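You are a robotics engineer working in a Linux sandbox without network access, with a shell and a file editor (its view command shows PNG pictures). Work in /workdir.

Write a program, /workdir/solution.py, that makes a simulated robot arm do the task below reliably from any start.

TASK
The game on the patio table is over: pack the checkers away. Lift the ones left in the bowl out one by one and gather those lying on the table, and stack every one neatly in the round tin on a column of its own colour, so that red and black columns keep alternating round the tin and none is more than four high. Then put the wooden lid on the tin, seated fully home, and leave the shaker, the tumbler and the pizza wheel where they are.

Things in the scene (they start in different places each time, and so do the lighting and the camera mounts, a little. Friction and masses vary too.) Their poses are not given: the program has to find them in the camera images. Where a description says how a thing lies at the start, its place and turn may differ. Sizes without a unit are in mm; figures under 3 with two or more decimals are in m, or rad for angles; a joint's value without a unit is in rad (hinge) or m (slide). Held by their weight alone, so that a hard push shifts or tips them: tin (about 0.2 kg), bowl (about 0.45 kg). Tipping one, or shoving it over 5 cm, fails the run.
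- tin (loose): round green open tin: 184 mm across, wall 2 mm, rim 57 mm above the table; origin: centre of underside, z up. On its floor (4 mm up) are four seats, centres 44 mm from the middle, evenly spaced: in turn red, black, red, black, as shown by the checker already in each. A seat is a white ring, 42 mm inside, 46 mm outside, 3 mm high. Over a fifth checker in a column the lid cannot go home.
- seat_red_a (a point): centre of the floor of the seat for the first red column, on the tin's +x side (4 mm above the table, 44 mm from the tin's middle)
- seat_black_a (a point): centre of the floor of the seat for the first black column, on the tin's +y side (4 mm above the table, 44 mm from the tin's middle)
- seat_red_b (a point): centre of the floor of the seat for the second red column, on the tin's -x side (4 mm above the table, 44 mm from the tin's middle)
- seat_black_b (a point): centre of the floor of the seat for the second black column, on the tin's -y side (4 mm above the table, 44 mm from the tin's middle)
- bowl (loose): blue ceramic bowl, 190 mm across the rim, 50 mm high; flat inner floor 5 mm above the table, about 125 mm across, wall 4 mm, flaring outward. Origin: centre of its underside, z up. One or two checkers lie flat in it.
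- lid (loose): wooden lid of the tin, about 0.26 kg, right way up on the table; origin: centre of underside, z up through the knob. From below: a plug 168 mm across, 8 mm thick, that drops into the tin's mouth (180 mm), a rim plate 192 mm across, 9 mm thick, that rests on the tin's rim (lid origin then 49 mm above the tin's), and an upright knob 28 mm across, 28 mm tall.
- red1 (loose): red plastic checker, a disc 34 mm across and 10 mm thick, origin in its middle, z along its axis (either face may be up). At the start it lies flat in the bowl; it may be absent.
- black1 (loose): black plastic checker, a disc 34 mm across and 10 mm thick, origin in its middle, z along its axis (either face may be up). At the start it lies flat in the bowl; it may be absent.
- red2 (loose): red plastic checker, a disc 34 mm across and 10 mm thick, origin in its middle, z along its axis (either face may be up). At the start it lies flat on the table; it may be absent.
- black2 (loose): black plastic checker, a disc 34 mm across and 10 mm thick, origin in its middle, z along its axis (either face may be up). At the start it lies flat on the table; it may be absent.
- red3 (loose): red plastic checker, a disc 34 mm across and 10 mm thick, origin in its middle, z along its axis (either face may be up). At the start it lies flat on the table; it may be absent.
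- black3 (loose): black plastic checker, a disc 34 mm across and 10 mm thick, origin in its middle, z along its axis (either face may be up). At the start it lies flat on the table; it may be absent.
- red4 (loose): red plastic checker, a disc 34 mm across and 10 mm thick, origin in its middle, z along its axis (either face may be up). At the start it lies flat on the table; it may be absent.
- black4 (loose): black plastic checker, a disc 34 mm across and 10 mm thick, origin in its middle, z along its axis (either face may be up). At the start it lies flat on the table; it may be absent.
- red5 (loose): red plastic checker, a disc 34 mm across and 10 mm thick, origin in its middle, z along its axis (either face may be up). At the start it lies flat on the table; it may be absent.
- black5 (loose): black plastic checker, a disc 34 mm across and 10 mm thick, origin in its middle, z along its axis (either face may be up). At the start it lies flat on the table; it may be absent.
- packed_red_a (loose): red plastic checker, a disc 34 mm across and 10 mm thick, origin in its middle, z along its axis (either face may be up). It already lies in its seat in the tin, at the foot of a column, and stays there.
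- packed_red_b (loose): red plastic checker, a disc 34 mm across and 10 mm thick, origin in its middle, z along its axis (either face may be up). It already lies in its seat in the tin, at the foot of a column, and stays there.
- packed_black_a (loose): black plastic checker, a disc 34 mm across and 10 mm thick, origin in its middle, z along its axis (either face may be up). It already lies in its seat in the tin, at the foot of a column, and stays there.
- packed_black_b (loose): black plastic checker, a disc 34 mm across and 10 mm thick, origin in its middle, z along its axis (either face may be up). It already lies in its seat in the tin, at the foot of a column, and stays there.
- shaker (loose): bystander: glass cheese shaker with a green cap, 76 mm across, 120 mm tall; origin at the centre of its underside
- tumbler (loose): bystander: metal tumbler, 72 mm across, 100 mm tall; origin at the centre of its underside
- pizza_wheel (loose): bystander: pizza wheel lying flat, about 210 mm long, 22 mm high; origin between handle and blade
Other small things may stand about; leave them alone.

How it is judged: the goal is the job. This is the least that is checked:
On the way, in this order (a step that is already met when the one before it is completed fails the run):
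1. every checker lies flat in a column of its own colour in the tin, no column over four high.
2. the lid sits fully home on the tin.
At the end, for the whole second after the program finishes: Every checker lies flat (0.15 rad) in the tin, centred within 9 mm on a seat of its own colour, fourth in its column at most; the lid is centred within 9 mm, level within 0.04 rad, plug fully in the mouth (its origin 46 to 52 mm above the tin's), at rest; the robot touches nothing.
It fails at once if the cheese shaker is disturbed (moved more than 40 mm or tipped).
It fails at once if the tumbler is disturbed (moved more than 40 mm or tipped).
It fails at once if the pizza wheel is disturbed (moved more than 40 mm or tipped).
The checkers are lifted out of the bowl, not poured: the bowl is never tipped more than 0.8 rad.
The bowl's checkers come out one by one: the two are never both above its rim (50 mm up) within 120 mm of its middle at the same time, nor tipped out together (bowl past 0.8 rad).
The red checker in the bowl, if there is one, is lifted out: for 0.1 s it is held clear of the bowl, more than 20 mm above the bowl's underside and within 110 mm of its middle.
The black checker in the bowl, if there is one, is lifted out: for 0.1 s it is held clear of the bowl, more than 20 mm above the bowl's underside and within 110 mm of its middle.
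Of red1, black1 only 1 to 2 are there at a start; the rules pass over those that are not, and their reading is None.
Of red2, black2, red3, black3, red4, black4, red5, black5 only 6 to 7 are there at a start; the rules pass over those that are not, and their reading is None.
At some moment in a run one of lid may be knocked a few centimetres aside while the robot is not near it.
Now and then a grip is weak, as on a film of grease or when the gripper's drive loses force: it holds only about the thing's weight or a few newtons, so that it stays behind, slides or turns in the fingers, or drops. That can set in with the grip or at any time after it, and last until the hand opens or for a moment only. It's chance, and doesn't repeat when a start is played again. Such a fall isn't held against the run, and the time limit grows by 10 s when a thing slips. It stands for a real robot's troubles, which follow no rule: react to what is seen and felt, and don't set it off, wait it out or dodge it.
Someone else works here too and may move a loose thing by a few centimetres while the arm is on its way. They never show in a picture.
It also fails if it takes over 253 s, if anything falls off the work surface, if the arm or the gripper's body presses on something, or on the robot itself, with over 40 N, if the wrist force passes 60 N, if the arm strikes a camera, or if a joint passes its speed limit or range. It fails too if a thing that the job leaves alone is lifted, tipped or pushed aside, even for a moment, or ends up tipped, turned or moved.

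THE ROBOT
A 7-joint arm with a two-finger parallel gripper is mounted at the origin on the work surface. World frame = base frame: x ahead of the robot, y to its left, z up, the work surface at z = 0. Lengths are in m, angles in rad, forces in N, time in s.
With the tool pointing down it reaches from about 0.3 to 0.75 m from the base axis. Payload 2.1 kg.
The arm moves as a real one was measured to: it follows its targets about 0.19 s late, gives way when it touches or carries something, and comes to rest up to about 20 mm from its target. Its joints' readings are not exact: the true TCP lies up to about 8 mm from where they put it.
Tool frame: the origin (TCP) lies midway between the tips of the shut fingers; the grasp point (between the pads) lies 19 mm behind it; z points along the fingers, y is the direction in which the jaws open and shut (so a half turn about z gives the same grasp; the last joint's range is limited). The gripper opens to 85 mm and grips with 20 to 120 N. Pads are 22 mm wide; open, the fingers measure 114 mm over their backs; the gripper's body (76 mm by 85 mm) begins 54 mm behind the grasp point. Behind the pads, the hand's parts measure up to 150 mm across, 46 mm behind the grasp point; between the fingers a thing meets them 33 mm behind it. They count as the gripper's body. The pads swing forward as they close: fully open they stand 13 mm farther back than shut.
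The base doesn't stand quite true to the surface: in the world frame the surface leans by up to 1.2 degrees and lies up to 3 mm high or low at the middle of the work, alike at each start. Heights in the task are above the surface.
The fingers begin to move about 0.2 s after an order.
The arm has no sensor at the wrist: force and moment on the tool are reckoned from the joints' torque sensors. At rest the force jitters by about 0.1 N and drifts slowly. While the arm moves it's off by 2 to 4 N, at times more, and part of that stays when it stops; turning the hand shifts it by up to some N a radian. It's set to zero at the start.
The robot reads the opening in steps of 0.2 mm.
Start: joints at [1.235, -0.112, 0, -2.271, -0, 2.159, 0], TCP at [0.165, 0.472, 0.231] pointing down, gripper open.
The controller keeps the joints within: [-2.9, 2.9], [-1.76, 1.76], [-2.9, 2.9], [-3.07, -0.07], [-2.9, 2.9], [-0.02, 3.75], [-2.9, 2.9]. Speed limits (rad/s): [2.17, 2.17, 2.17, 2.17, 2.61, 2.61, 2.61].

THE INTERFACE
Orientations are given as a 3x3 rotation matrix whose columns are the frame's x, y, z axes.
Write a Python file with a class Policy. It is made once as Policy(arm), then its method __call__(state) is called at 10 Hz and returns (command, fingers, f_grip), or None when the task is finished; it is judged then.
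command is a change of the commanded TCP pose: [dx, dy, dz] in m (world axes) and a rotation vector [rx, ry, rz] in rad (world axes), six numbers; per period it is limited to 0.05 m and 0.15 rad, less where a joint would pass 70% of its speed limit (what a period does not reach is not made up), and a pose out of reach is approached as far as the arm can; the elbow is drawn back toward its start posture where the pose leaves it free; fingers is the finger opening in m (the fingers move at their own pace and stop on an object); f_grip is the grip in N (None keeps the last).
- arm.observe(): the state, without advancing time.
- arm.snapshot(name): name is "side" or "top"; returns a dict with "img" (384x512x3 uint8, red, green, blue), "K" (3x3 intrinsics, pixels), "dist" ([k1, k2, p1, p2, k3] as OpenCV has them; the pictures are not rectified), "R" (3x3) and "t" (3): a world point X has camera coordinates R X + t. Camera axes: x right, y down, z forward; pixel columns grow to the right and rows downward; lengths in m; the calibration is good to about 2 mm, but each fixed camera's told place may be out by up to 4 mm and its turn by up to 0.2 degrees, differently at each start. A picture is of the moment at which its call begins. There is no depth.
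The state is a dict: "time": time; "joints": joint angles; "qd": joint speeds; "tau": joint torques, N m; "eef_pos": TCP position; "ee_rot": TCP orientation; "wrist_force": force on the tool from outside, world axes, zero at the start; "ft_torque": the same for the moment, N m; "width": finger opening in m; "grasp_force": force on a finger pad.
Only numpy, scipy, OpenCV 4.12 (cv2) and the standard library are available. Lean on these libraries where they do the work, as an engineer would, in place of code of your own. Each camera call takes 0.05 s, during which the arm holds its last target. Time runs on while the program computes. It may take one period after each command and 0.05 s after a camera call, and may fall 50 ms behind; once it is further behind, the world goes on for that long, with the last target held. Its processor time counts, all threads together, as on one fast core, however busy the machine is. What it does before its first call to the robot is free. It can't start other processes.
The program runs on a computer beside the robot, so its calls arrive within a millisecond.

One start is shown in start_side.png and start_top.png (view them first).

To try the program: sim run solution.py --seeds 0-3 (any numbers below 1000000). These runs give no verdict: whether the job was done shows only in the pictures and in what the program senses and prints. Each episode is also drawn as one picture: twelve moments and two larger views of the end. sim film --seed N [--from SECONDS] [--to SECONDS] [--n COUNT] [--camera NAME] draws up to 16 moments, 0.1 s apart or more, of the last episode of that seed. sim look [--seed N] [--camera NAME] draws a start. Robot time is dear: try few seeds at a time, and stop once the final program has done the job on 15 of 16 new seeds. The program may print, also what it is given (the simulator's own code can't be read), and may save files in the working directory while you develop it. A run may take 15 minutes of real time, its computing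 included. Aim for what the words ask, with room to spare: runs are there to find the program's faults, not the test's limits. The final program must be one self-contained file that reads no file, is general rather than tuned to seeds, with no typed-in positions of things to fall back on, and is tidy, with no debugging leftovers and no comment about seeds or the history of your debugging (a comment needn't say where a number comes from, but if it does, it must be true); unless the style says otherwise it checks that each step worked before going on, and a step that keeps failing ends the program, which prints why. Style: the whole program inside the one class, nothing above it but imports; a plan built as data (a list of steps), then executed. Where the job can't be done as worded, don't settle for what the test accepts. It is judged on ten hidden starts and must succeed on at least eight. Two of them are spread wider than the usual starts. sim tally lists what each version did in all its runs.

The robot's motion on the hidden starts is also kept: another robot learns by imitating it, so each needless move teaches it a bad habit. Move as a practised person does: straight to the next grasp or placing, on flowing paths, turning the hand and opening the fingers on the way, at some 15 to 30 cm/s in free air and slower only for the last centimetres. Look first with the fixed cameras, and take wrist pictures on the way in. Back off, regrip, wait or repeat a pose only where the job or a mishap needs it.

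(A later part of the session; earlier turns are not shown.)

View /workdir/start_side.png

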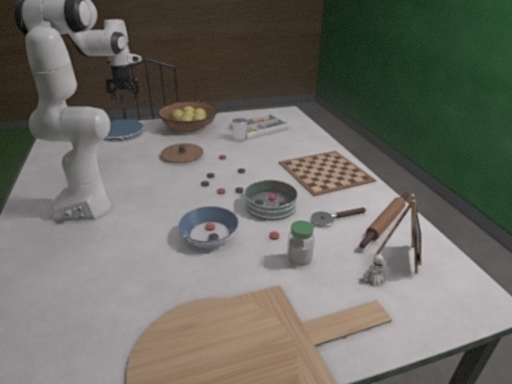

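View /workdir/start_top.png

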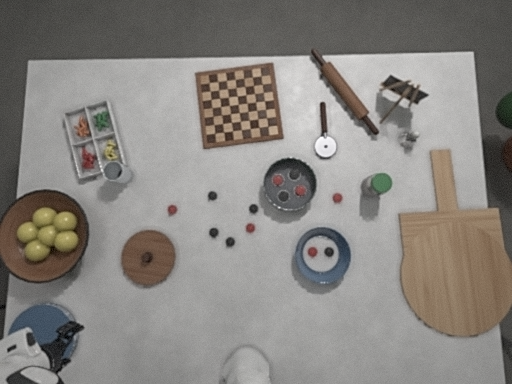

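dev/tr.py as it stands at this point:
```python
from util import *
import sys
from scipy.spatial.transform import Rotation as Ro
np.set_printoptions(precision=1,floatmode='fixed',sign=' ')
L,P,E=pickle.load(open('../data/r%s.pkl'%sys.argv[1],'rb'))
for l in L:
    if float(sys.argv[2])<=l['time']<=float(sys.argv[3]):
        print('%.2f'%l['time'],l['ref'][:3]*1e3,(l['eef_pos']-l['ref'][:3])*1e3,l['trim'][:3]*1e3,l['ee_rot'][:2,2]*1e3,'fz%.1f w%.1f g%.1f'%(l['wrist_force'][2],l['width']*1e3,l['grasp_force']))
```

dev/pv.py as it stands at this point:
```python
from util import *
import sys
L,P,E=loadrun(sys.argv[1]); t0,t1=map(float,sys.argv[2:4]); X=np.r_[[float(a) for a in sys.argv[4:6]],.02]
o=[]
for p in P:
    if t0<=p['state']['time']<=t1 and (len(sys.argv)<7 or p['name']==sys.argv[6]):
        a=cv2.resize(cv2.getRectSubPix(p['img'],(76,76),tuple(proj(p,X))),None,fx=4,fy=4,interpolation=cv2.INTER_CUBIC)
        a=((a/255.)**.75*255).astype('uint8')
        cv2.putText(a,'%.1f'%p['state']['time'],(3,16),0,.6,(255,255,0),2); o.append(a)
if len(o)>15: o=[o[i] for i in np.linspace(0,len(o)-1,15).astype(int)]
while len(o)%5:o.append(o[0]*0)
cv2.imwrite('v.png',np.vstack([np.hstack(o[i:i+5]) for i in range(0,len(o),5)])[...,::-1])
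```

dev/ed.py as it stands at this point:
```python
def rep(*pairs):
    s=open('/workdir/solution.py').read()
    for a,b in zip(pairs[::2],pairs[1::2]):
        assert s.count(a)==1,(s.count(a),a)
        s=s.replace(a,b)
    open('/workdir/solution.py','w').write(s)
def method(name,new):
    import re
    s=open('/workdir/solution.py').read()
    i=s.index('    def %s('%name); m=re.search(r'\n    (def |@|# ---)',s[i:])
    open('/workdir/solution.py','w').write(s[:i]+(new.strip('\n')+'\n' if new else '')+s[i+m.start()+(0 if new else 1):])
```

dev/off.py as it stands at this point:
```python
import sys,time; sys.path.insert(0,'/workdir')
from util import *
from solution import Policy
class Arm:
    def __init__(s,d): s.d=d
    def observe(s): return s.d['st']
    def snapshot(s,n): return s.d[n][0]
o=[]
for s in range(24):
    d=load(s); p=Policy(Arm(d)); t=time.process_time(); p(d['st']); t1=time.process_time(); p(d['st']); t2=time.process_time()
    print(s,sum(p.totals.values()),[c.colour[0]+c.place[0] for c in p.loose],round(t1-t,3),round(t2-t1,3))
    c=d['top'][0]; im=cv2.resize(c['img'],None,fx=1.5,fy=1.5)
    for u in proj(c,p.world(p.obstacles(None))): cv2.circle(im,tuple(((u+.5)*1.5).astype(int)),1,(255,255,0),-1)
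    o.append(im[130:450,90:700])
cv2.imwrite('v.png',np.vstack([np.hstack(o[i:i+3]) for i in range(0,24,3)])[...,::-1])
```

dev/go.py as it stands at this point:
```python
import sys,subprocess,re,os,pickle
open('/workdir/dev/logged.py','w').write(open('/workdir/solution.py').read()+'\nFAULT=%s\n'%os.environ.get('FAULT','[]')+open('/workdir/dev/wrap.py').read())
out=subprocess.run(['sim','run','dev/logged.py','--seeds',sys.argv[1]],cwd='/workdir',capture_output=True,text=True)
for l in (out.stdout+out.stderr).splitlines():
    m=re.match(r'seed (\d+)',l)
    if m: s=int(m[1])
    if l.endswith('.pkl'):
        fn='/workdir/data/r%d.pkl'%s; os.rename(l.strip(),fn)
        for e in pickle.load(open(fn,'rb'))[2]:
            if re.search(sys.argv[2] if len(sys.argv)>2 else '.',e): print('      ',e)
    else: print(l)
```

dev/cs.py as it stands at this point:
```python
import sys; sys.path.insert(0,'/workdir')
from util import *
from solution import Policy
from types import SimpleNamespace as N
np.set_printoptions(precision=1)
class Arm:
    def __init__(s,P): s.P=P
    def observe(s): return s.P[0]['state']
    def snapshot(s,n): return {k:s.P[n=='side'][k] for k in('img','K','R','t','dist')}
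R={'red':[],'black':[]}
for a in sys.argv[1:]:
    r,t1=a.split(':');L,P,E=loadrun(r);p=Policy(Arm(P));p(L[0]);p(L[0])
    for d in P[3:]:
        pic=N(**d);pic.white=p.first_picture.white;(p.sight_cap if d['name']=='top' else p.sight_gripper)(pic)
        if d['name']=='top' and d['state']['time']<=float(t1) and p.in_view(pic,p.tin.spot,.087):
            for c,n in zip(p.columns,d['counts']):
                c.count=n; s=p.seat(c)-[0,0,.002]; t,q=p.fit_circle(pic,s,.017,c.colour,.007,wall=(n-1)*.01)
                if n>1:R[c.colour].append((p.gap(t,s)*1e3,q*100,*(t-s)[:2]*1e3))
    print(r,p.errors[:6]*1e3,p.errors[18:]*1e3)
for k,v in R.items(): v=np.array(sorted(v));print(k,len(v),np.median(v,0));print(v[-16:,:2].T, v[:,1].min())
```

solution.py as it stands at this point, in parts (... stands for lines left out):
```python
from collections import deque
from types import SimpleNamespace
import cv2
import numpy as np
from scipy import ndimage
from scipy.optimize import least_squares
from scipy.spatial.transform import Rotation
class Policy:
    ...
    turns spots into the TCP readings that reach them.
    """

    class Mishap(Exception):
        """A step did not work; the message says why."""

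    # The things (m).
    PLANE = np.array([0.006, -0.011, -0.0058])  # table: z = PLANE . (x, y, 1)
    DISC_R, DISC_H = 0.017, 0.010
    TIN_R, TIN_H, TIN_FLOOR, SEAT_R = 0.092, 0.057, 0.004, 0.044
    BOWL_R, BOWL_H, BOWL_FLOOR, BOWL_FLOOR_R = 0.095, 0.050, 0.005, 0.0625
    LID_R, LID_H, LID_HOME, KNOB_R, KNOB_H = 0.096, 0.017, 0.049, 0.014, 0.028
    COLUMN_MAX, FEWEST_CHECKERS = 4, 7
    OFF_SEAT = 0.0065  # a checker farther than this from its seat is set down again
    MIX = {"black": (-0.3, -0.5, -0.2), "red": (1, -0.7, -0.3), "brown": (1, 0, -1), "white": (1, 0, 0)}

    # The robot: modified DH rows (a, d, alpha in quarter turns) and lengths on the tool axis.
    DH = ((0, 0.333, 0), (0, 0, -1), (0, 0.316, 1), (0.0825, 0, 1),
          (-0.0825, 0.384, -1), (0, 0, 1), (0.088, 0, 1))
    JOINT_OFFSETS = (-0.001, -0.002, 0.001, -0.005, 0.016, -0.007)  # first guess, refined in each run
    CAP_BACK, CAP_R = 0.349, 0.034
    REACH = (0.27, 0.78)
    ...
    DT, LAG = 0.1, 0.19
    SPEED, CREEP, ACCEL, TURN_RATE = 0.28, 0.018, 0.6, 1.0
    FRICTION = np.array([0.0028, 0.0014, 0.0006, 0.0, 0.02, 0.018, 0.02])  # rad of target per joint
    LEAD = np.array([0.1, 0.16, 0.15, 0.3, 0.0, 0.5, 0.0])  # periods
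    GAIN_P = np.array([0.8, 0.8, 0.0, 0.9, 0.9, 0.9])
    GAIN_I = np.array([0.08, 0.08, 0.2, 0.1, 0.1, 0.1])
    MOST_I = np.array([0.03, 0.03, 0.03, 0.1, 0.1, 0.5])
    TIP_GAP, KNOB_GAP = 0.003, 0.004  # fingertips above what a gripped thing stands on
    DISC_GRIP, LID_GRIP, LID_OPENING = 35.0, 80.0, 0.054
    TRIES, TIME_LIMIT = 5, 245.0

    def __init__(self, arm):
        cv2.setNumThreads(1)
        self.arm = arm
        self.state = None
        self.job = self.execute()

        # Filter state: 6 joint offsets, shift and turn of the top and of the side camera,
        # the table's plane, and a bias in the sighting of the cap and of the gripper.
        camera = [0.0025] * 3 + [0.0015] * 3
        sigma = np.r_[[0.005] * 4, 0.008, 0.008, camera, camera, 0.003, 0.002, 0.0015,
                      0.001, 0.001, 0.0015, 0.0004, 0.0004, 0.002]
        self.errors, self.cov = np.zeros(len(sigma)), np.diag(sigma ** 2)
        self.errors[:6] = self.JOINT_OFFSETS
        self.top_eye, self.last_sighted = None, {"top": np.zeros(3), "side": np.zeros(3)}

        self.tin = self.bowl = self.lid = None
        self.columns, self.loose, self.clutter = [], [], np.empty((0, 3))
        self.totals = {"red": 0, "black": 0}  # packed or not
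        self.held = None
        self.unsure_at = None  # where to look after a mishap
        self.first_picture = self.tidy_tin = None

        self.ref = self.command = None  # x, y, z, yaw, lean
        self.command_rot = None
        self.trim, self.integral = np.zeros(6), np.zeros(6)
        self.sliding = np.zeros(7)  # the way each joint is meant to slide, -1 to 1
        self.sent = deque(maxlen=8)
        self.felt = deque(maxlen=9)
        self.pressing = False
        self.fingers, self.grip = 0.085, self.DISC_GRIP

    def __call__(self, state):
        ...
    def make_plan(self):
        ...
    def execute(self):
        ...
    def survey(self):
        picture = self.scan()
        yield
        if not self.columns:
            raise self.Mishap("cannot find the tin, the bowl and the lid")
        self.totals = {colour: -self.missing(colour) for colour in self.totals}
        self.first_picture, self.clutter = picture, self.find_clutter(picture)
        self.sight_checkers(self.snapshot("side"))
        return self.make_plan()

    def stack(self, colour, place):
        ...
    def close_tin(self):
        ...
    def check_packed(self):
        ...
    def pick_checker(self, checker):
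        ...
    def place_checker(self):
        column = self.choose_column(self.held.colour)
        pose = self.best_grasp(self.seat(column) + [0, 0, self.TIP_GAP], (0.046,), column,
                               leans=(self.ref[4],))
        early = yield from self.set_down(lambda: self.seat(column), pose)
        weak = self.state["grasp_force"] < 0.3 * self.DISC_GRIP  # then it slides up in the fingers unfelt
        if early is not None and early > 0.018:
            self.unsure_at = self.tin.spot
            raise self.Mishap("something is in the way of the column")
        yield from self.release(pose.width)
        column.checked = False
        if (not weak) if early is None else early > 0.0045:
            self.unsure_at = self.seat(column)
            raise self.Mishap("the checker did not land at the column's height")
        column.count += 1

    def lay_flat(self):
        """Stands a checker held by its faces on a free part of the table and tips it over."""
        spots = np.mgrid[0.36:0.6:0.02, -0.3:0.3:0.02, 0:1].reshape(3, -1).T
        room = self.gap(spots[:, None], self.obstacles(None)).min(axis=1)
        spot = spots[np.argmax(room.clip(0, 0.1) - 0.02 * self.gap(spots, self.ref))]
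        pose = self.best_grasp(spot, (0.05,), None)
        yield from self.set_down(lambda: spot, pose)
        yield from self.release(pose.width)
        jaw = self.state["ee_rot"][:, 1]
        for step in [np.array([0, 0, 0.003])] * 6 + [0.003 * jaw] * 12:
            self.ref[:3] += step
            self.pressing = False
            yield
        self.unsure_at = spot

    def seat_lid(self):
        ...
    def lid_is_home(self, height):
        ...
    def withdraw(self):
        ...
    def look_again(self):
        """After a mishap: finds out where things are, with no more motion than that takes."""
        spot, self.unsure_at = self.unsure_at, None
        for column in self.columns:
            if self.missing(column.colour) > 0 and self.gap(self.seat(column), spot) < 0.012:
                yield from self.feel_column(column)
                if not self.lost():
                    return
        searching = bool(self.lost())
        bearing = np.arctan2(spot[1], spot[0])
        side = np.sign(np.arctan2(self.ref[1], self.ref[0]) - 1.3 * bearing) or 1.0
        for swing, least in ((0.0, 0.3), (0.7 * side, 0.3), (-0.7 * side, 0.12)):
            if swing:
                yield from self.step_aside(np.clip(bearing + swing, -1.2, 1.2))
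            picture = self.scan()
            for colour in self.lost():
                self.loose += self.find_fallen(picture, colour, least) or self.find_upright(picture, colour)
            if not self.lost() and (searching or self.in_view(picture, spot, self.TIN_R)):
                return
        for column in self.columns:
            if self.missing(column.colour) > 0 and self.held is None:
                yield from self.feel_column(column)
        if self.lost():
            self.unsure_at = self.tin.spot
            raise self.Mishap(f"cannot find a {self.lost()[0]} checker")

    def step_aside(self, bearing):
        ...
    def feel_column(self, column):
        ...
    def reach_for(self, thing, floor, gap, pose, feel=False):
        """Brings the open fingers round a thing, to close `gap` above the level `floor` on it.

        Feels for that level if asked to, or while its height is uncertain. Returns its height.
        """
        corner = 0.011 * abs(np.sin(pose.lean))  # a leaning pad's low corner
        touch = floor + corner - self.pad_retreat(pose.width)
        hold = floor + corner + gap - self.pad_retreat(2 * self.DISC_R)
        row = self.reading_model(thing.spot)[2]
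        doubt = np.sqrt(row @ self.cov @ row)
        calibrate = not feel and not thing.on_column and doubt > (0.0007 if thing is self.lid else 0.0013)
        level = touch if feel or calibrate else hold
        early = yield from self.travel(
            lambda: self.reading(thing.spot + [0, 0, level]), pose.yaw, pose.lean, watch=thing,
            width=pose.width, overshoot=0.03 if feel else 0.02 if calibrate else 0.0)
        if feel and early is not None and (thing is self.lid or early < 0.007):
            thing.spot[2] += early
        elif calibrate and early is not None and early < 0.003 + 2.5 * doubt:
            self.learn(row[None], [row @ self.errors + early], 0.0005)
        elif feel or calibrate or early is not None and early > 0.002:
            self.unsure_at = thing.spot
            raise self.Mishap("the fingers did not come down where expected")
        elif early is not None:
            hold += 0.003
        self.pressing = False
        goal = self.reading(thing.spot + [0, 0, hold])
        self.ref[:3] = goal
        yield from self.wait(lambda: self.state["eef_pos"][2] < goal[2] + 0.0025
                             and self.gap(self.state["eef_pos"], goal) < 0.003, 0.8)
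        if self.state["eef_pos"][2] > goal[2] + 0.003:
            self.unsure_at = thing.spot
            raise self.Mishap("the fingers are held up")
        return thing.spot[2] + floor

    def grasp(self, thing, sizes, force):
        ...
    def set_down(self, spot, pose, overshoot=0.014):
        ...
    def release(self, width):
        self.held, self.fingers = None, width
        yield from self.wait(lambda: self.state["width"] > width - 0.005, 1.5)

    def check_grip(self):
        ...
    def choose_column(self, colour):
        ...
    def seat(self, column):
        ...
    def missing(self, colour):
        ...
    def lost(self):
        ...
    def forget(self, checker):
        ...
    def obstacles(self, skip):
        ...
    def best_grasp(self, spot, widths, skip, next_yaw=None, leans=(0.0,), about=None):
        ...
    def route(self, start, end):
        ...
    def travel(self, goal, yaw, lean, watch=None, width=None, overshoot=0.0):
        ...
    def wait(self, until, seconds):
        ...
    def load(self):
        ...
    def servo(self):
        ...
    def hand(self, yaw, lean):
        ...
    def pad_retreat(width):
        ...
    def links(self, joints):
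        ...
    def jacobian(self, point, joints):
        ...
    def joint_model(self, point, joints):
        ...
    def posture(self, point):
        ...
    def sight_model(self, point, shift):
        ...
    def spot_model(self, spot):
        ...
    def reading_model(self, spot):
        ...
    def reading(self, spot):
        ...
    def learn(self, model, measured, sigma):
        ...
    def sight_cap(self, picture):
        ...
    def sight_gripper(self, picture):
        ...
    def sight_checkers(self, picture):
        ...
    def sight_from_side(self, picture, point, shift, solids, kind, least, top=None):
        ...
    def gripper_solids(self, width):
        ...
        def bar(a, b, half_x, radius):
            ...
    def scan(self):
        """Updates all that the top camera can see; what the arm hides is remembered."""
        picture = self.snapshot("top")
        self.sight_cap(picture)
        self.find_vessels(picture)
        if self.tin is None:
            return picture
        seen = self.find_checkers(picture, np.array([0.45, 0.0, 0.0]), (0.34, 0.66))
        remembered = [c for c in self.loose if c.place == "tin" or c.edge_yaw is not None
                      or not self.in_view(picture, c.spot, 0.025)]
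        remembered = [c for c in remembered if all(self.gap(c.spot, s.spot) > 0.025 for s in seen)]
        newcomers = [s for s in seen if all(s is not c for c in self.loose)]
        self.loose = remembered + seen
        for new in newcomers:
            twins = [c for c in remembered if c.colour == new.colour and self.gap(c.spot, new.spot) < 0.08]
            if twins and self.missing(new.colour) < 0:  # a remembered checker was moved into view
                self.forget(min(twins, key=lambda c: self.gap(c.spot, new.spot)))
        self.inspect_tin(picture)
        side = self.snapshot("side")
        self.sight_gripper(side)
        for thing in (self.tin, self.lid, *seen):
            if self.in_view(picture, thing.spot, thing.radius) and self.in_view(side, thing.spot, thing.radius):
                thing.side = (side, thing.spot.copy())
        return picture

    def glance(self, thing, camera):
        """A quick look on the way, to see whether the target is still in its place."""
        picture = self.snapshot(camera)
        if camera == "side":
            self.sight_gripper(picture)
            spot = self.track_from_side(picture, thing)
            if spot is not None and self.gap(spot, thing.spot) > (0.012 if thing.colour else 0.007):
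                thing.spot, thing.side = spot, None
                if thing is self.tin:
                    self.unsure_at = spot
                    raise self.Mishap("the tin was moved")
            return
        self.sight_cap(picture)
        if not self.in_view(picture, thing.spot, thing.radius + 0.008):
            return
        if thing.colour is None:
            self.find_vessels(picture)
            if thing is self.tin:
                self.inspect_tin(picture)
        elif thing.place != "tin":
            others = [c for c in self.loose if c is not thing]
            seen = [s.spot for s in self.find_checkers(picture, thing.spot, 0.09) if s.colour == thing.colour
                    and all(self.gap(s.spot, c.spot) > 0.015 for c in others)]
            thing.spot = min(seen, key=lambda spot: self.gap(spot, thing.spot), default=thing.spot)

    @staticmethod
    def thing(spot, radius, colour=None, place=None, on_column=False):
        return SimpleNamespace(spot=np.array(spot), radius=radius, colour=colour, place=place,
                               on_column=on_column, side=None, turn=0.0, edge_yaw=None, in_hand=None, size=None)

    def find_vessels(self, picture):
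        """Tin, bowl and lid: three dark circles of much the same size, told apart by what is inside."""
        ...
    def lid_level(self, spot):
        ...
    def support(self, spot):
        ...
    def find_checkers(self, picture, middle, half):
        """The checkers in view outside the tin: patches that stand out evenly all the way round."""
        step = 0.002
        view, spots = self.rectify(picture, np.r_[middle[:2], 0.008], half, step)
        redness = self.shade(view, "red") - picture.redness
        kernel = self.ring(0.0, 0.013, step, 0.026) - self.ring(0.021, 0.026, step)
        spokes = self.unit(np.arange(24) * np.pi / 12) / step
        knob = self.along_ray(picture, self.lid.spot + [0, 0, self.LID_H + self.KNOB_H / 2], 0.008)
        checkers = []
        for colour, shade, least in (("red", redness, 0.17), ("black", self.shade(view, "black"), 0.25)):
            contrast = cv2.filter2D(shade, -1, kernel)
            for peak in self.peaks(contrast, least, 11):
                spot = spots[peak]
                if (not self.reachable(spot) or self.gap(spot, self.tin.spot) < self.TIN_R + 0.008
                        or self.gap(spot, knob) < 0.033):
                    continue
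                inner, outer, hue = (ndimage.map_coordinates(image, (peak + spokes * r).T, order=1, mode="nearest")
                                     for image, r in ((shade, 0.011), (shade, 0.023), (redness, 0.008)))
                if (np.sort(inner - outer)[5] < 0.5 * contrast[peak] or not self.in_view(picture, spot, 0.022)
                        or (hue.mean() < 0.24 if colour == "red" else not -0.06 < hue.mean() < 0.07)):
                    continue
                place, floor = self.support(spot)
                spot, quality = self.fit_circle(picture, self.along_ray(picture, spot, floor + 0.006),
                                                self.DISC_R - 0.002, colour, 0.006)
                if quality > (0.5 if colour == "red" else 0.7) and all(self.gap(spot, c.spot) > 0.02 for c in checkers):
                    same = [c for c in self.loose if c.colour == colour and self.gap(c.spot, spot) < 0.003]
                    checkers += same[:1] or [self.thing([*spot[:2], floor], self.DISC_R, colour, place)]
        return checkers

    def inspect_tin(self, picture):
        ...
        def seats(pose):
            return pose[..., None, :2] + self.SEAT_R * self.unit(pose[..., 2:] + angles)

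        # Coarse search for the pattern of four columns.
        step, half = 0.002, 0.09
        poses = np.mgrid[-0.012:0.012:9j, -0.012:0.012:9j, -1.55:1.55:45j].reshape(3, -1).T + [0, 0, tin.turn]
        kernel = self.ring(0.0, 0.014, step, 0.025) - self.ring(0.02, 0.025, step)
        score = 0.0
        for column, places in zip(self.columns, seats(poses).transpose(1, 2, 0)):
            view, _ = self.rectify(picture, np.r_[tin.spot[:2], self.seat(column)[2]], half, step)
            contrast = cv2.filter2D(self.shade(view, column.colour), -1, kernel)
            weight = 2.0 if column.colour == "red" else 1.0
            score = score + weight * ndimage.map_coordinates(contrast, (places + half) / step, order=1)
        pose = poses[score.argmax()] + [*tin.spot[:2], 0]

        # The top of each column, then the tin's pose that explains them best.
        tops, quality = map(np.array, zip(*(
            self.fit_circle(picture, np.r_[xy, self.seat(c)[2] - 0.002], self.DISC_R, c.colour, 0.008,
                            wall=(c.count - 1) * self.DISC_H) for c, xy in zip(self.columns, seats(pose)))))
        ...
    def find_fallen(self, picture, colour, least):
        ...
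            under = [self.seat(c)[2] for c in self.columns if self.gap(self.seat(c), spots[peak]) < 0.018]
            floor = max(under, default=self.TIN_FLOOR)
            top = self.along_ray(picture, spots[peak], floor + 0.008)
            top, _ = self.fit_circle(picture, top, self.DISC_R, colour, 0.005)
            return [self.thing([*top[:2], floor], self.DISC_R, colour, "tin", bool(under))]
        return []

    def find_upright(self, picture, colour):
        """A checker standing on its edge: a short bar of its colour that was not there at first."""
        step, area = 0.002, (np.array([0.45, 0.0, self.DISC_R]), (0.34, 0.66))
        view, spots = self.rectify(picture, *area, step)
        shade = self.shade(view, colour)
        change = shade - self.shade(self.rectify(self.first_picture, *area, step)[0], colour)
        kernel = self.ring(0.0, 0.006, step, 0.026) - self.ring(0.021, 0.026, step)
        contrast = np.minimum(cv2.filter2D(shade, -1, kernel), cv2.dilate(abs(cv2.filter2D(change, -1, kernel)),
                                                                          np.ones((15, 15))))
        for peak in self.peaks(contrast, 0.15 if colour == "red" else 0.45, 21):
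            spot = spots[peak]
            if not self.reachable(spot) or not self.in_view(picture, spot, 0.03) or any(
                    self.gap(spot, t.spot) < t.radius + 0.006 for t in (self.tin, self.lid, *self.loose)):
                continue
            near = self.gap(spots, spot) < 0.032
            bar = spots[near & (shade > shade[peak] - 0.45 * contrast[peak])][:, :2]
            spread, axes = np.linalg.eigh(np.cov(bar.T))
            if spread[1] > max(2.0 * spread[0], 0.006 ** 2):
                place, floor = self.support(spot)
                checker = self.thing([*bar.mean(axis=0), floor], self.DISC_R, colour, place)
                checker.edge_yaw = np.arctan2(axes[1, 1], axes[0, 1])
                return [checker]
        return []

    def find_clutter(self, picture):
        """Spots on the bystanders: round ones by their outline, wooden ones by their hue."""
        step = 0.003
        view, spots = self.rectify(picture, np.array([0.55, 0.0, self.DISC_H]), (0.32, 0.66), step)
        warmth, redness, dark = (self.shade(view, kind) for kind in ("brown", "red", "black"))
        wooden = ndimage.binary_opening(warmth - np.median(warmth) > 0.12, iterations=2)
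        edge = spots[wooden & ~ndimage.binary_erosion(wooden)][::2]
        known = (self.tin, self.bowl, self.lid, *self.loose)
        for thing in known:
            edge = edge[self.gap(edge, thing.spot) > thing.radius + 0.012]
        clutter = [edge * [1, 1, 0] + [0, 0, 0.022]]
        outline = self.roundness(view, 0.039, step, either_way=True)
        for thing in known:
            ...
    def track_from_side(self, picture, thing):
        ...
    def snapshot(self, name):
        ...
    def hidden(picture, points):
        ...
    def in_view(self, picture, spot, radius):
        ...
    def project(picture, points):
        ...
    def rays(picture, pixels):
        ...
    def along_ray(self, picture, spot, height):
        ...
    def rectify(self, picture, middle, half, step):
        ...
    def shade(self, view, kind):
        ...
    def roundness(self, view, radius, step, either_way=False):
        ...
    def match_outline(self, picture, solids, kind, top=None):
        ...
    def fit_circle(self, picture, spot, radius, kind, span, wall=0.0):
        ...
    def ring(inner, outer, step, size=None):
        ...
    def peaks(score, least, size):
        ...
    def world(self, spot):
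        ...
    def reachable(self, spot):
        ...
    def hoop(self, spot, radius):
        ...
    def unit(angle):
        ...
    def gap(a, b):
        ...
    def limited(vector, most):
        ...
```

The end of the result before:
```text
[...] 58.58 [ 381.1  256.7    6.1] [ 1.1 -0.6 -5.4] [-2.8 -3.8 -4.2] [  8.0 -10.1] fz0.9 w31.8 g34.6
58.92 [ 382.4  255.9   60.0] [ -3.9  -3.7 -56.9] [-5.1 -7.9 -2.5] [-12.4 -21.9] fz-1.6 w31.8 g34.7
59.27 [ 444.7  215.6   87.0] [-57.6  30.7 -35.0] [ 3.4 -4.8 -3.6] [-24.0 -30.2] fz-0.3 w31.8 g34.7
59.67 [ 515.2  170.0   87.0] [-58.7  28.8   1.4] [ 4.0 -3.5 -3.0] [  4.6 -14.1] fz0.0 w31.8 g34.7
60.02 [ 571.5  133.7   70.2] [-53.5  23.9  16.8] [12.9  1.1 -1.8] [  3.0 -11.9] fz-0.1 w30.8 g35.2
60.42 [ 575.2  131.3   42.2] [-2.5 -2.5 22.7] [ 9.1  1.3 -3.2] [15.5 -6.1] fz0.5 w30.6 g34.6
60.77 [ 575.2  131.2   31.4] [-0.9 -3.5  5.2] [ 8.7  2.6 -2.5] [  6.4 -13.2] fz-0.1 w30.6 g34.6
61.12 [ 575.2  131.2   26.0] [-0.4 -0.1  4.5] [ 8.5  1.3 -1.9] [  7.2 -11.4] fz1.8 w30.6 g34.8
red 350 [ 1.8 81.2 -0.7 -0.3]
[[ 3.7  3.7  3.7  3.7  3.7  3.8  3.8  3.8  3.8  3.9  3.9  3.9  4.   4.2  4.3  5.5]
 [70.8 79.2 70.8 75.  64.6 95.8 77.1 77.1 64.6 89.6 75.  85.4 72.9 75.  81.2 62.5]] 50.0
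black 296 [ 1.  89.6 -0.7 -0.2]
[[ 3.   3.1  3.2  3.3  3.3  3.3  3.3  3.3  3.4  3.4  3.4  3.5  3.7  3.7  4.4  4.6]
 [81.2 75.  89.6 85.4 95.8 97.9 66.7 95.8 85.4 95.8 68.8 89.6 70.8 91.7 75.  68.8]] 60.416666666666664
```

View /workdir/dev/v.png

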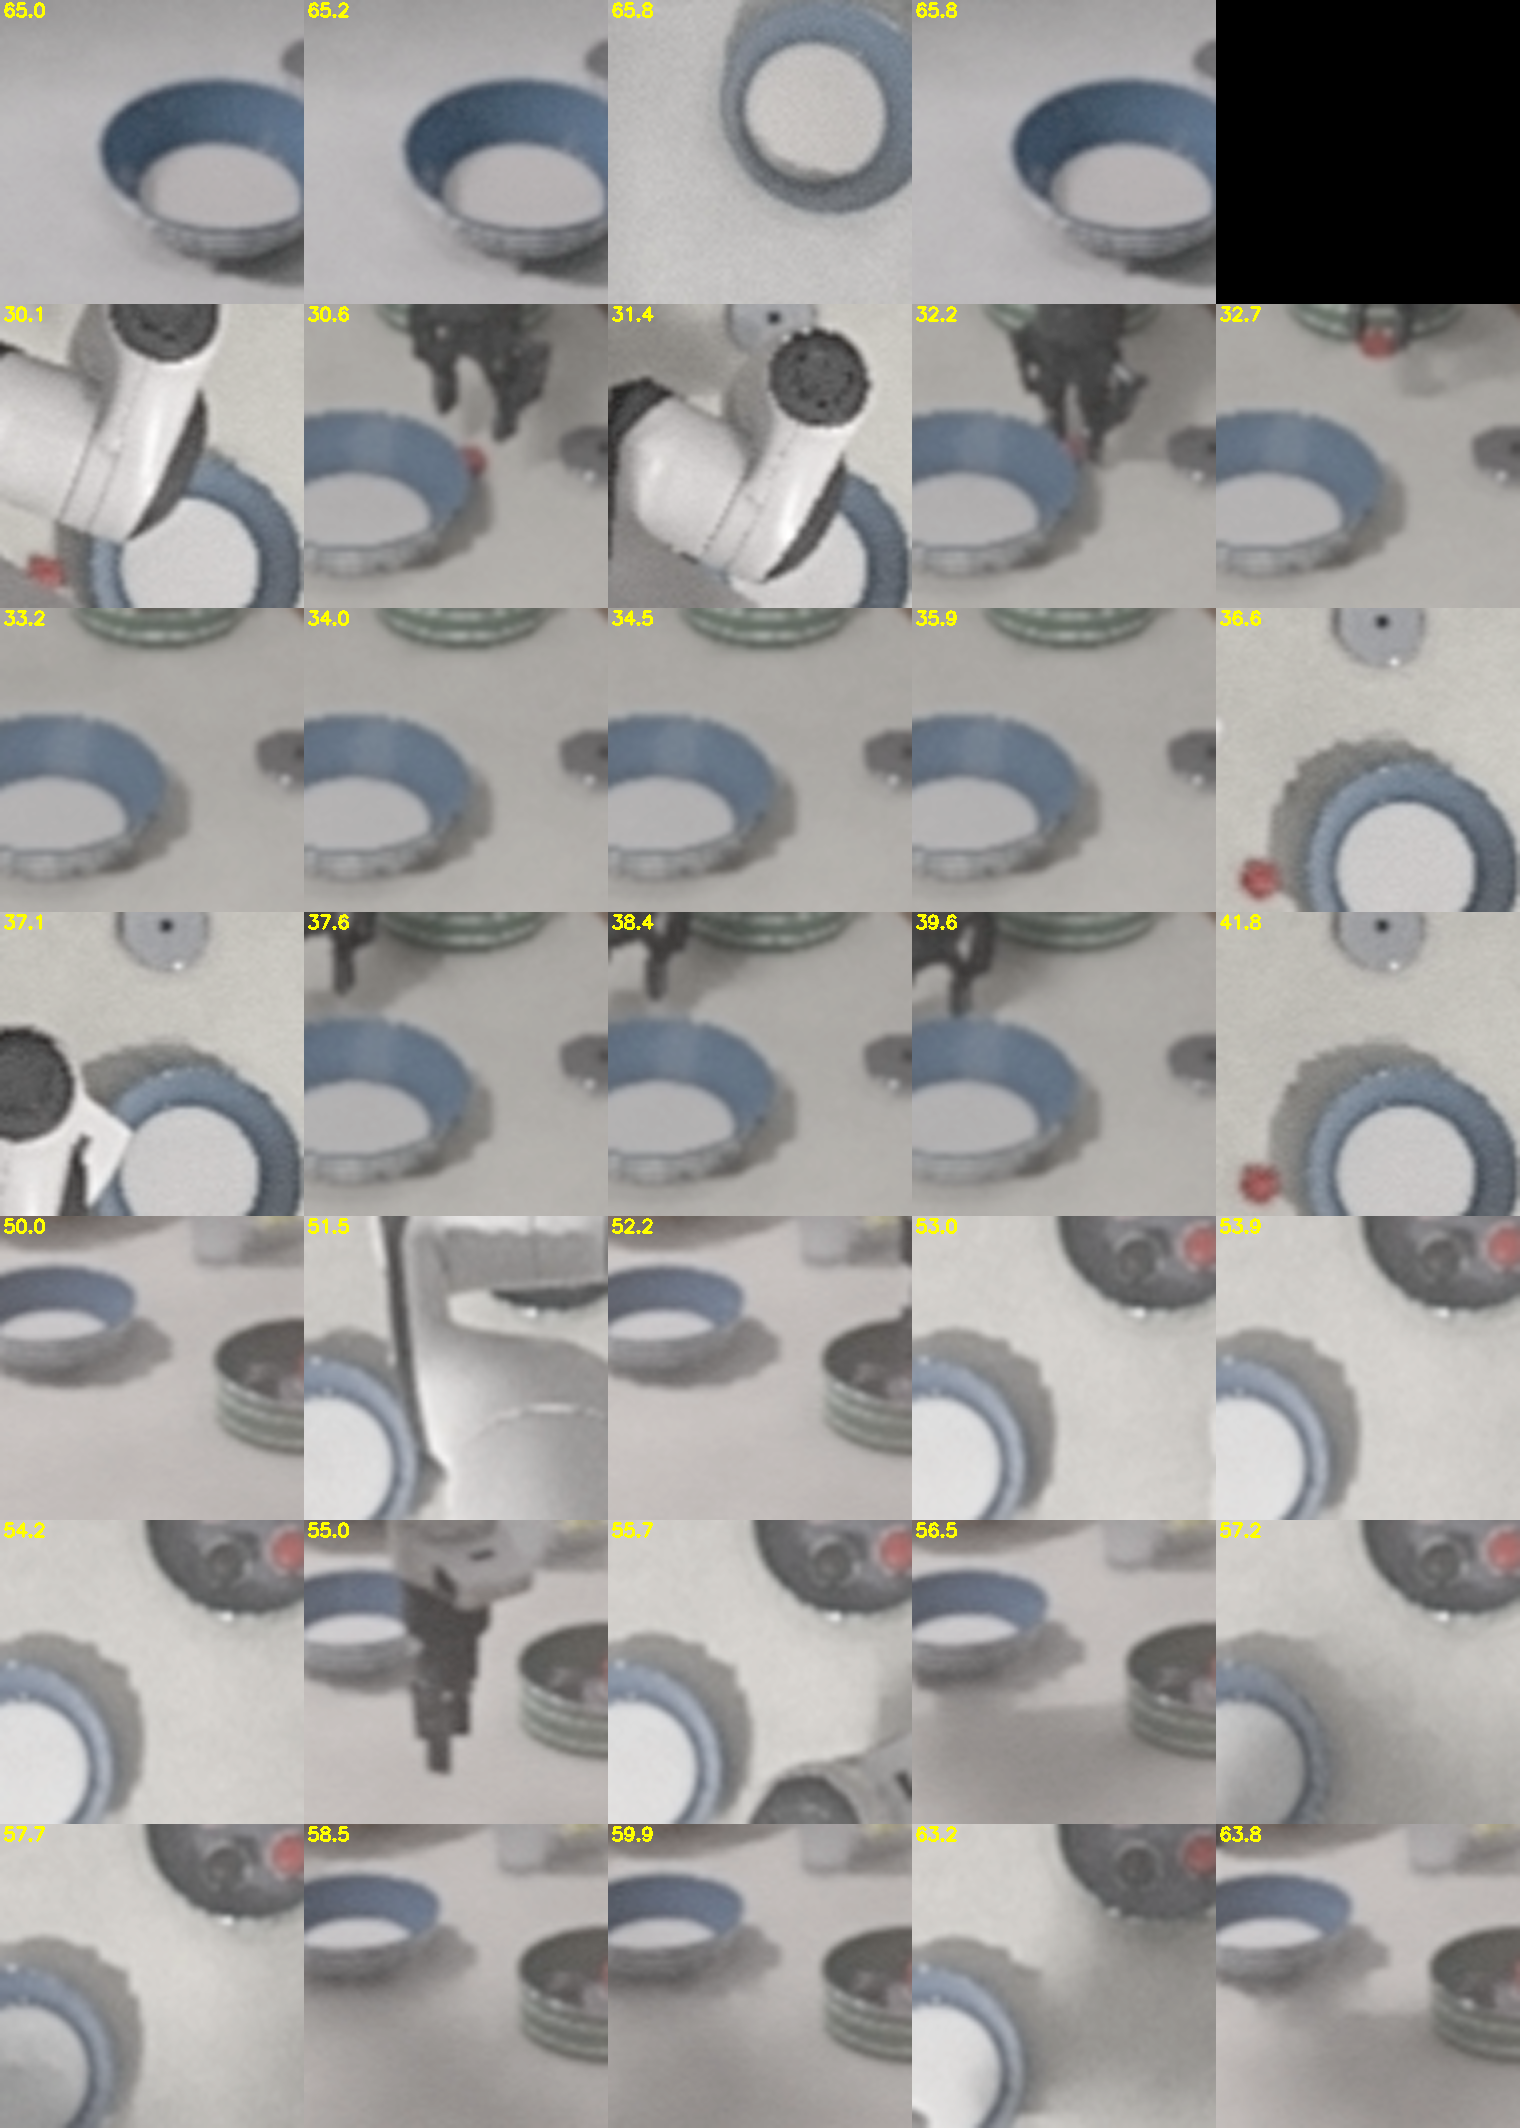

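```bash
cd /workdir/dev; python3 tr.py 10 52.6 54;  python3 pv.py 10 47.7 54 .45 -.2
```

View /workdir/dev/v.png

```text
52.65 [ 503.1 -143.2   86.0] [61.3 40.5 -8.7] [ 4.5 -4.7 -0.6] [-0.6 -9.2] fz-0.0 w55.9 g0.0
52.75 [ 484.0 -161.9   78.1] [ 64.4  44.2   0.1] [ 6.1 -5.1 -1.0] [-0.8 -9.0] fz0.6 w55.9 g0.0
52.90 [ 471.0 -174.6   61.2] [ 51.5  32.1  17.3] [ 8.8 -5.3 -2.4] [-1.0 -8.7] fz0.7 w55.9 g0.0
53.00 [ 466.1 -179.3   44.5] [ 41.5  22.2  32.2] [10.7 -5.0 -1.3] [ 3.6 -8.5] fz-0.1 w55.9 g0.0
53.15 [ 464.7 -180.7   31.6] [ 21.9   4.7  32.6] [10.5 -5.0 -0.4] [11.9 -8.7] fz-0.1 w55.9 g0.0
53.25 [ 464.5 -180.9   22.3] [12.5 -1.1 32.5] [ 9.9 -4.7  0.0] [14.6 -8.9] fz2.0 w55.9 g0.0
53.40 [ 464.5 -180.9   15.5] [ 5.9 -2.7 24.1] [ 9.3 -4.5  0.1] [ 14.7 -10.7] fz0.8 w55.9 g0.0
53.50 [ 464.4 -180.9   10.6] [ 4.7 -2.6 20.6] [ 8.5 -4.2  0.0] [ 12.6 -11.8] fz2.2 w55.9 g0.0
53.65 [ 464.4 -180.9    7.1] [ 3.3 -2.1 13.5] [ 8.0 -3.9 -0.2] [  9.1 -12.7] fz0.3 w55.9 g0.0
53.75 [ 464.4 -180.9    4.6] [ 2.5 -1.5 11.0] [ 7.6 -3.8 -0.4] [  7.2 -12.7] fz-0.1 w55.9 g0.0
53.85 [ 464.4 -180.9   21.1] [ 2.6 -1.2 -8.0] [-5.6  1.1 -1.4] [  7.7 -13.3] fz8.2 w56.1 g4.1
```

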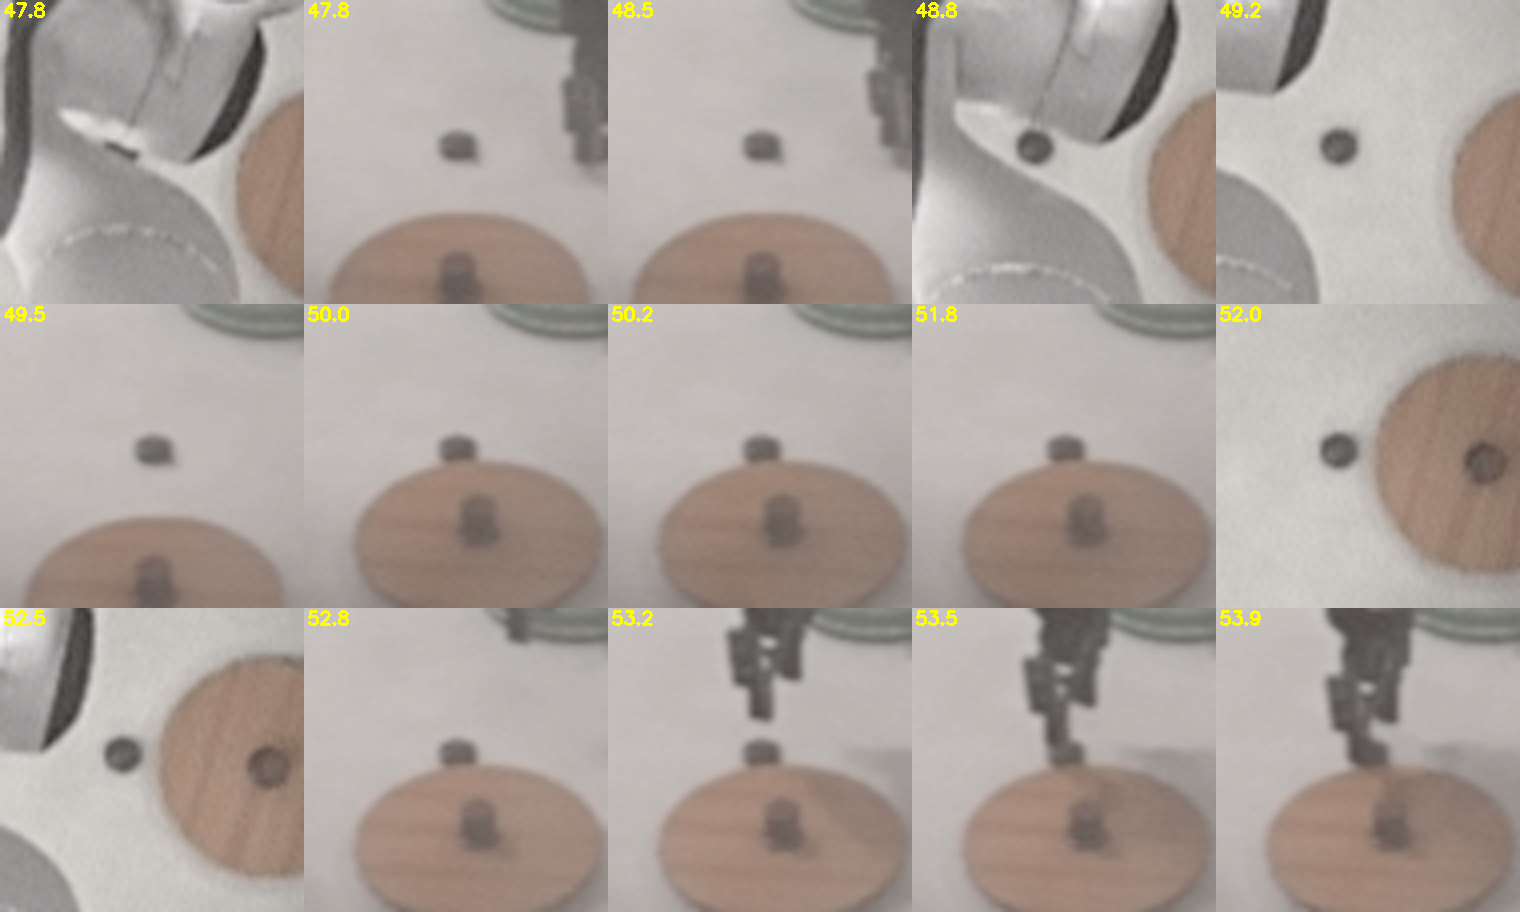

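```bash
cd /workdir/dev; python3 - <<'E'
from ed import *
method('glance','''
    def glance(self, thing, camera):
        """A quick look on the way, to see whether the target and what is beside it are still in place."""
        picture = self.snapshot(camera)
        if camera == "side":
            self.sight_gripper(picture)
            spot = self.track_from_side(picture, thing)
            if spot is not None and self.gap(spot, thing.spot) > (0.012 if thing.colour else 0.007):
                thing.spot, thing.side = spot, None
                if thing is self.tin:
                    self.unsure_at = spot
                    raise self.Mishap("the tin was moved")
            return
        self.sight_cap(picture)
        before = [(vessel, vessel.spot) for vessel in (self.tin, self.bowl, self.lid) if vessel is not thing]
        self.find_vessels(picture)
        if thing is self.tin:
            self.inspect_tin(picture)
        elif thing.colour and thing.place != "tin" and self.in_view(picture, thing.spot, 0.025):
            others = [c for c in self.loose if c is not thing]
            seen = [s.spot for s in self.find_checkers(picture, thing.spot, 0.09) if s.colour == thing.colour
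                    and all(self.gap(s.spot, c.spot) > 0.015 for c in others)]
            thing.spot = min(seen, key=lambda spot: self.gap(spot, thing.spot), default=thing.spot)
        if thing.colour and any(self.gap(vessel.spot, spot) > 0.01 and self.gap(vessel.spot, thing.spot) < 0.16
                                for vessel, spot in before):
            raise self.Mishap("something beside the target was moved")
''')
method('find_upright','''
    def find_upright(self, picture, colour):
        """A checker standing on its edge: a short bar of its colour on plain ground."""
        step = 0.002
        view, spots = self.rectify(picture, np.array([0.45, 0.0, self.DISC_R]), (0.34, 0.66), step)
        shade, redness = self.shade(view, colour), self.shade(view, "red") - picture.redness
        contrast = cv2.filter2D(shade, -1, self.ring(0.0, 0.006, step, 0.026) - self.ring(0.021, 0.026, step))
        for peak in self.peaks(contrast, 0.15 if colour == "red" else 0.45, 21):
            spot = spots[peak]
            if (not self.open_ground(picture, spot) or not self.in_view(picture, spot, 0.035)
                    or self.gap(spot, self.clutter).min() < 0.02
                    or self.gap(self.along_ray(picture, spot, 0.1), self.clutter).min() < 0.04
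                    or any(self.gap(spot, t.spot) < t.radius + 0.006 for t in (self.lid, *self.loose))):
                continue
            near = self.gap(spots, spot) < 0.04
            patches, _ = ndimage.label(near & (shade > shade[peak] - 0.45 * contrast[peak]))
            bar = spots[patches == patches[peak]][:, :2]
            spread, axes = np.linalg.eigh(np.cov(bar.T, bias=True))
            if max(1.8 * spread[0], 0.006 ** 2) < spread[1] < 0.013 ** 2 and np.median(redness[near]) < 0.06:
                place, floor = self.support(spot)
                checker = self.thing([*bar.mean(axis=0), floor], self.DISC_R, colour, place)
                checker.edge_yaw = np.arctan2(axes[1, 1], axes[0, 1])
                return [checker]
        return []

    def open_ground(self, picture, spot):
        """Whether a spot is within reach and neither the tin nor the bowl's wall is seen there."""
        in_tin = self.gap(self.along_ray(picture, spot, self.TIN_H / 2), self.tin.spot) < self.TIN_R + 0.006
        in_bowl = self.gap(self.along_ray(picture, spot, self.BOWL_H), self.bowl.spot) < self.BOWL_R
        on_floor = self.gap(spot, self.bowl.spot) < self.BOWL_FLOOR_R - 0.006
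        return self.reachable(spot) and not in_tin and (on_floor or not in_bowl)
''')
rep('''                if (not self.reachable(spot) or self.gap(spot, self.tin.spot) < self.TIN_R + 0.008
                        or self.gap(spot, knob) < 0.033):''','''                if not self.open_ground(picture, spot) or self.gap(spot, knob) < 0.033:''',
'self.shade(view, "black"), 0.25)','self.shade(view, "black"), 0.33)','[0.006, -0.011, -0.0058]','[0.006, -0.0075, -0.005]',
'self.first_picture = self.tidy_tin = None','self.tidy_tin = None  # the last picture of the tin with nothing amiss in it','self.first_picture, self.clutter = picture, self.find','self.clutter = self.find',
'''                            wall=(c.count - 1) * self.DISC_H) for c, xy in zip(self.columns, seats(pose)))))''','''                            wall=(c.count - 1) * self.DISC_H * (c.colour == "black"))
            for c, xy in zip(self.columns, seats(pose)))))''',
'''            if self.in_view(picture, thing.spot, thing.radius) and self.in_view(side, thing.spot, thing.radius):
''','''            if (self.in_view(picture, thing.spot, thing.radius) and self.in_view(side, thing.spot, thing.radius)
                    and not (thing.colour and self.screened(side, thing))):
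''','''    def glance(''','''    def screened(self, picture, checker):
        """Whether another thing stands between a checker and the side camera."""
        edges = self.obstacles(checker)
        back = picture.eye - self.world(checker.spot)
        back /= np.linalg.norm(back[:2])
        along = (edges - checker.spot)[:, :2] @ back[:2]
        sight = checker.spot + along[:, None] * back
        return np.any((along > 0) & (self.gap(edges, sight) < self.DISC_R) & (edges[:, 2] > sight[:, 2]))

    def glance(''',
'TRIES, TIME_LIMIT = 5','TRIES, TIME_LIMIT = 8','early > 0.0045:','early > 0.006:','OFF_SEAT = 0.0065','OFF_SEAT = 0.007',
'''        yield from self.release(pose.width)
        column.checked = False
        if (not weak) if early is None else early > 0.006:
            self.unsure_at = self.seat(column)
            raise self.Mishap("the checker did not land at the column's height")
        column.count += 1
''','''        landed = weak if early is None else early < 0.006
        column.count, column.checked = column.count + int(landed), False
        yield from self.release(pose.width)
        if not landed:
            self.unsure_at = self.seat(column)
            raise self.Mishap("the checker did not land at the column's height")
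''','''        self.held, self.fingers = None, width
''','''        """Opens the fingers, looking round meanwhile."""
        self.held, self.fingers = None, width
        yield
        self.scan()
''','''        yield from self.wait(lambda: self.state["eef_pos"][2] < goal[2] + 0.0025
''','''        yield from self.wait(lambda: -0.0045 < self.state["eef_pos"][2] - goal[2] < 0.0025
''')
E
sed -i 's/pic.white=p.first_picture.white;//' cs.py cs2.py
OPENBLAS_NUM_THREADS=1 python3 off.py | cut -d' ' -f1,2 | tr '\n' ';'; FAULT="[(2,.13,(.06,.2)),(5,.05,(.02,.05)),(8,.085,(.06,.2))]" timeout 2500 python3 go.py 11-14 'INJ|early (None|[3-9])|[1-9].. TIN|MISS|room (-|[0-3]\.)|lean -?0.3|ti$'
```

```text
0 13;1 12;2 13;3 12;4 12;5 11;6 13;7 13;8 13;9 13;10 12;11 12;12 13;13 12;14 13;15 11;16 11;17 12;18 12;19 13;20 12;21 13;22 12;23 11;seed 11: ran (108.62 s, 0.47 s of it while the program computed)
  peaks (forces smoothed over 0.04 s; joint_speed as a share of its limit): {'wrist_N': 7.74, 'joint_speed': 0.61}; upsets: ['lid knocked at 27.8 s']
  printed:
    16.4 s, stack black table: it slipped out of the fingers
    43.8 s, stack black table: the fingers closed to 0 mm
    51.3 s, stack black table: the fingers closed to 0 mm
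    63.0 s, stack black table: cannot find a black checker
    69.4 s, stack black table: the fingers closed to 0 mm
    76.8 s, stack black table: the fingers closed to 0 mm
    88.6 s, stack black table: cannot find a black checker
    95.0 s, stack black table: the fingers closed to 0 mm
    106.9 s, stack black table: cannot find a black checker
    Stopping: this step failed 8 times.
       15.8 INJECT
       18.5 MISSING 0 1 rta rta rta bta bta bta
       35.6 INJECT
       36.2 down early 3.0 err [0.8 1.3] corr [10.4 -3.6  2.5] load [-0.5 -1.4  2.5  0.   0.2  0. ]
       43.8 MISSING 0 1 rta rta rta
       46.3 MISSING 0 1 rta rta rta
       51.3 MISSING 0 1 rta rta rta
       53.9 MISSING 0 1 rta rta rta
       55.3 MISSING 0 1 rta rta rta
       63.0 MISSING 0 1 rta rta rta
       69.4 MISSING 0 1 rta rta rta
       72.0 MISSING 0 1 rta rta rta
       76.8 MISSING 0 1 rta rta rta
       79.4 MISSING 0 1 rta rta rta
       80.8 MISSING 0 1 rta rta rta
       88.6 MISSING 0 1 rta rta rta
       95.0 MISSING 0 1 rta rta rta
       97.6 MISSING 0 1 rta rta rta
       99.1 MISSING 0 1 rta rta rta
seed 12: ran (110.55 s, 0.9 s of it while the program computed)
  peaks (forces smoothed over 0.04 s; joint_speed as a share of its limit): {'wrist_N': 21.34, 'joint_speed': 0.58}; upsets: ['lid knocked at 10.1 s']
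  printed:
    14.6 s, stack red bowl: it slipped out of the fingers
    37.5 s, stack red table: it slipped out of the fingers
    61.0 s, stack black table: it slipped out of the fingers
    72.3 s, stack black tin: the checker stood on its edge
    Done: columns of [3, 4, 3, 3], lid home.
       8.8 down early 3.2 err [0.2 1.3] corr [ 8.  -4.9  2.4] load [-0.9  0.4  5.  -0.4  0.3  0.1]
       14.0 INJECT
       16.6 MISSING 1 0 rta rta bta rta bta bta bta
       18.9 MISSING 1 0 rta rta rta bta bta bta bta
       19.2 pose [555.2  78.9   7. ] yaw 1.90 lean -0.3 w 44 room 2.1
       23.1 pose [595.2  51.1  17. ] yaw 1.05 lean -0.3 w 46 room 12.4
       37.0 INJECT
       39.7 MISSING 1 0 bta rta bta bta bta
       41.8 TIN shift [0.6 6.6 0. ]
       41.8 MISSING 1 0 rta bta bta bta bta
       42.1 pose [576.4   9.8   7. ] yaw 0.34 lean 0.0 w 56 room 2.8
       52.4 TIN shift [-3.4 -0.2  0. ]
       60.4 INJECT
       61.0 MISSING 0 1 bta bta bta
       63.0 MISSING 0 1 bta bta bta
       63.2 pose [543.4  77.1   7. ] yaw -1.14 lean 0.3 w 44 room 0.7
       70.1 MISSING 0 1 bta bta bta
       72.3 MISSING 0 1 bta bta bta
seed 13: ran (86.47 s, 1.17 s of it while the program computed)
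  peaks (forces smoothed over 0.04 s; joint_speed as a share of its limit): {'wrist_N': 6.29, 'joint_speed': 0.46}; upsets: ['red2 was moved 32 mm at 1.9 s', 'lid knocked at 51.2 s']
  printed:
    13.8 s, stack red table: it slipped out of the fingers
    22.4 s, stack red tin: the fingers did not come down where expected
    28.1 s, stack red tin: the fingers did not come down where expected
    67.6 s, stack black table: it slipped out of the fingers
    Done: columns of [3, 2, 4, 3], lid home.
       13.1 INJECT
       16.4 MISSING 1 0 rta bta bta rta rta bta
       18.8 MISSING 1 0 rta rta rta bta bta bta
       19.1 pose [609.4 -61.1   7. ] yaw 0.78 lean 0.0 w 44 room -5.7
       22.4 MISSING 1 0 rta bta bta rta rta bta
       24.7 MISSING 1 0 rta rta rta bta bta bta
       24.7 pose [609.9 -61.3   7. ] yaw 0.78 lean 0.0 w 50 room -6.0
       28.1 MISSING 1 0 rta bta bta rta rta bta
       30.4 MISSING 1 0 rta rta rta bta bta bta
       30.4 pose [609.  -61.7   7. ] yaw 0.78 lean 0.0 w 44 room -5.1
       36.9 down early 6.0 err [-0.7 -1.2] corr [ 1.6 -4.6  2.8] load [-1.8  0.2  3.5 -0.1  0.3 -0.1]
       49.0 INJECT
       67.0 INJECT
seed 14: ran (116.22 s, 0.57 s of it while the program computed)
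  peaks (forces smoothed over 0.04 s; joint_speed as a share of its limit): {'wrist_N': 21.83, 'joint_speed': 0.64}; upsets: ['lid knocked at 19.4 s']
  printed:
    17.6 s, stack red bowl: it slipped out of the fingers
    24.9 s, stack red tin: the fingers did not come down where expected
    62.8 s, stack black table: it slipped out of the fingers
    69.7 s, stack black tin: the fingers did not come down where expected
    75.9 s, stack black tin: the tin was moved
    83.4 s, stack black tin: the checker stood on its edge
    Done: columns of [3, 4, 3, 3], lid home.
       17.0 INJECT
       20.0 MISSING 1 0 rta rta rta bta bta bta bta
       22.1 MISSING 1 0 rta rta rta bta bta bta bta
       22.3 pose [494.9 -30.8   7. ] yaw 1.22 lean 0.0 w 44 room -5.0
       24.9 MISSING 1 0 rta rta rta bta bta bta bta
       26.9 MISSING 1 0 rta rta rta bta bta bta bta
       26.9 pose [495.9 -31.3   7. ] yaw 1.46 lean 0.3 w 44 room -0.0
       30.9 pose [543.8   0.3  17. ] yaw 2.32 lean 0.3 w 46 room 12.6
       42.3 TIN shift [-4.  -4.1  0. ]
       44.3 INJECT
       44.9 down early 3.5 err [ 0.8 -0.9] corr [ 6.4 -5.   2.2] load [-1.  -0.4  3.3 -0.   0.3  0. ]
       62.2 INJECT
       65.0 MISSING 0 1 bta bta
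       67.1 MISSING 0 1 bta bta
       67.3 pose [501.3 103.9   7. ] yaw 1.64 lean -0.3 w 50 room -1.7
       69.7 MISSING 0 1 bta bta
       71.6 MISSING 0 1 bta bta
       71.6 pose [500.2 105.6   7. ] yaw 1.73 lean -0.3 w 44 room -1.5
       81.2 MISSING 0 1 bta bta
       83.4 MISSING 0 1 bta bta
seed 11 drawn, picture: /workdir/pics/film_53_11.png
seed 12 drawn, picture: /workdir/pics/film_53_12.png
seed 13 drawn, picture: /workdir/pics/film_53_13.png
seed 14 drawn, picture: /workdir/pics/film_53_14.png
4 run
```

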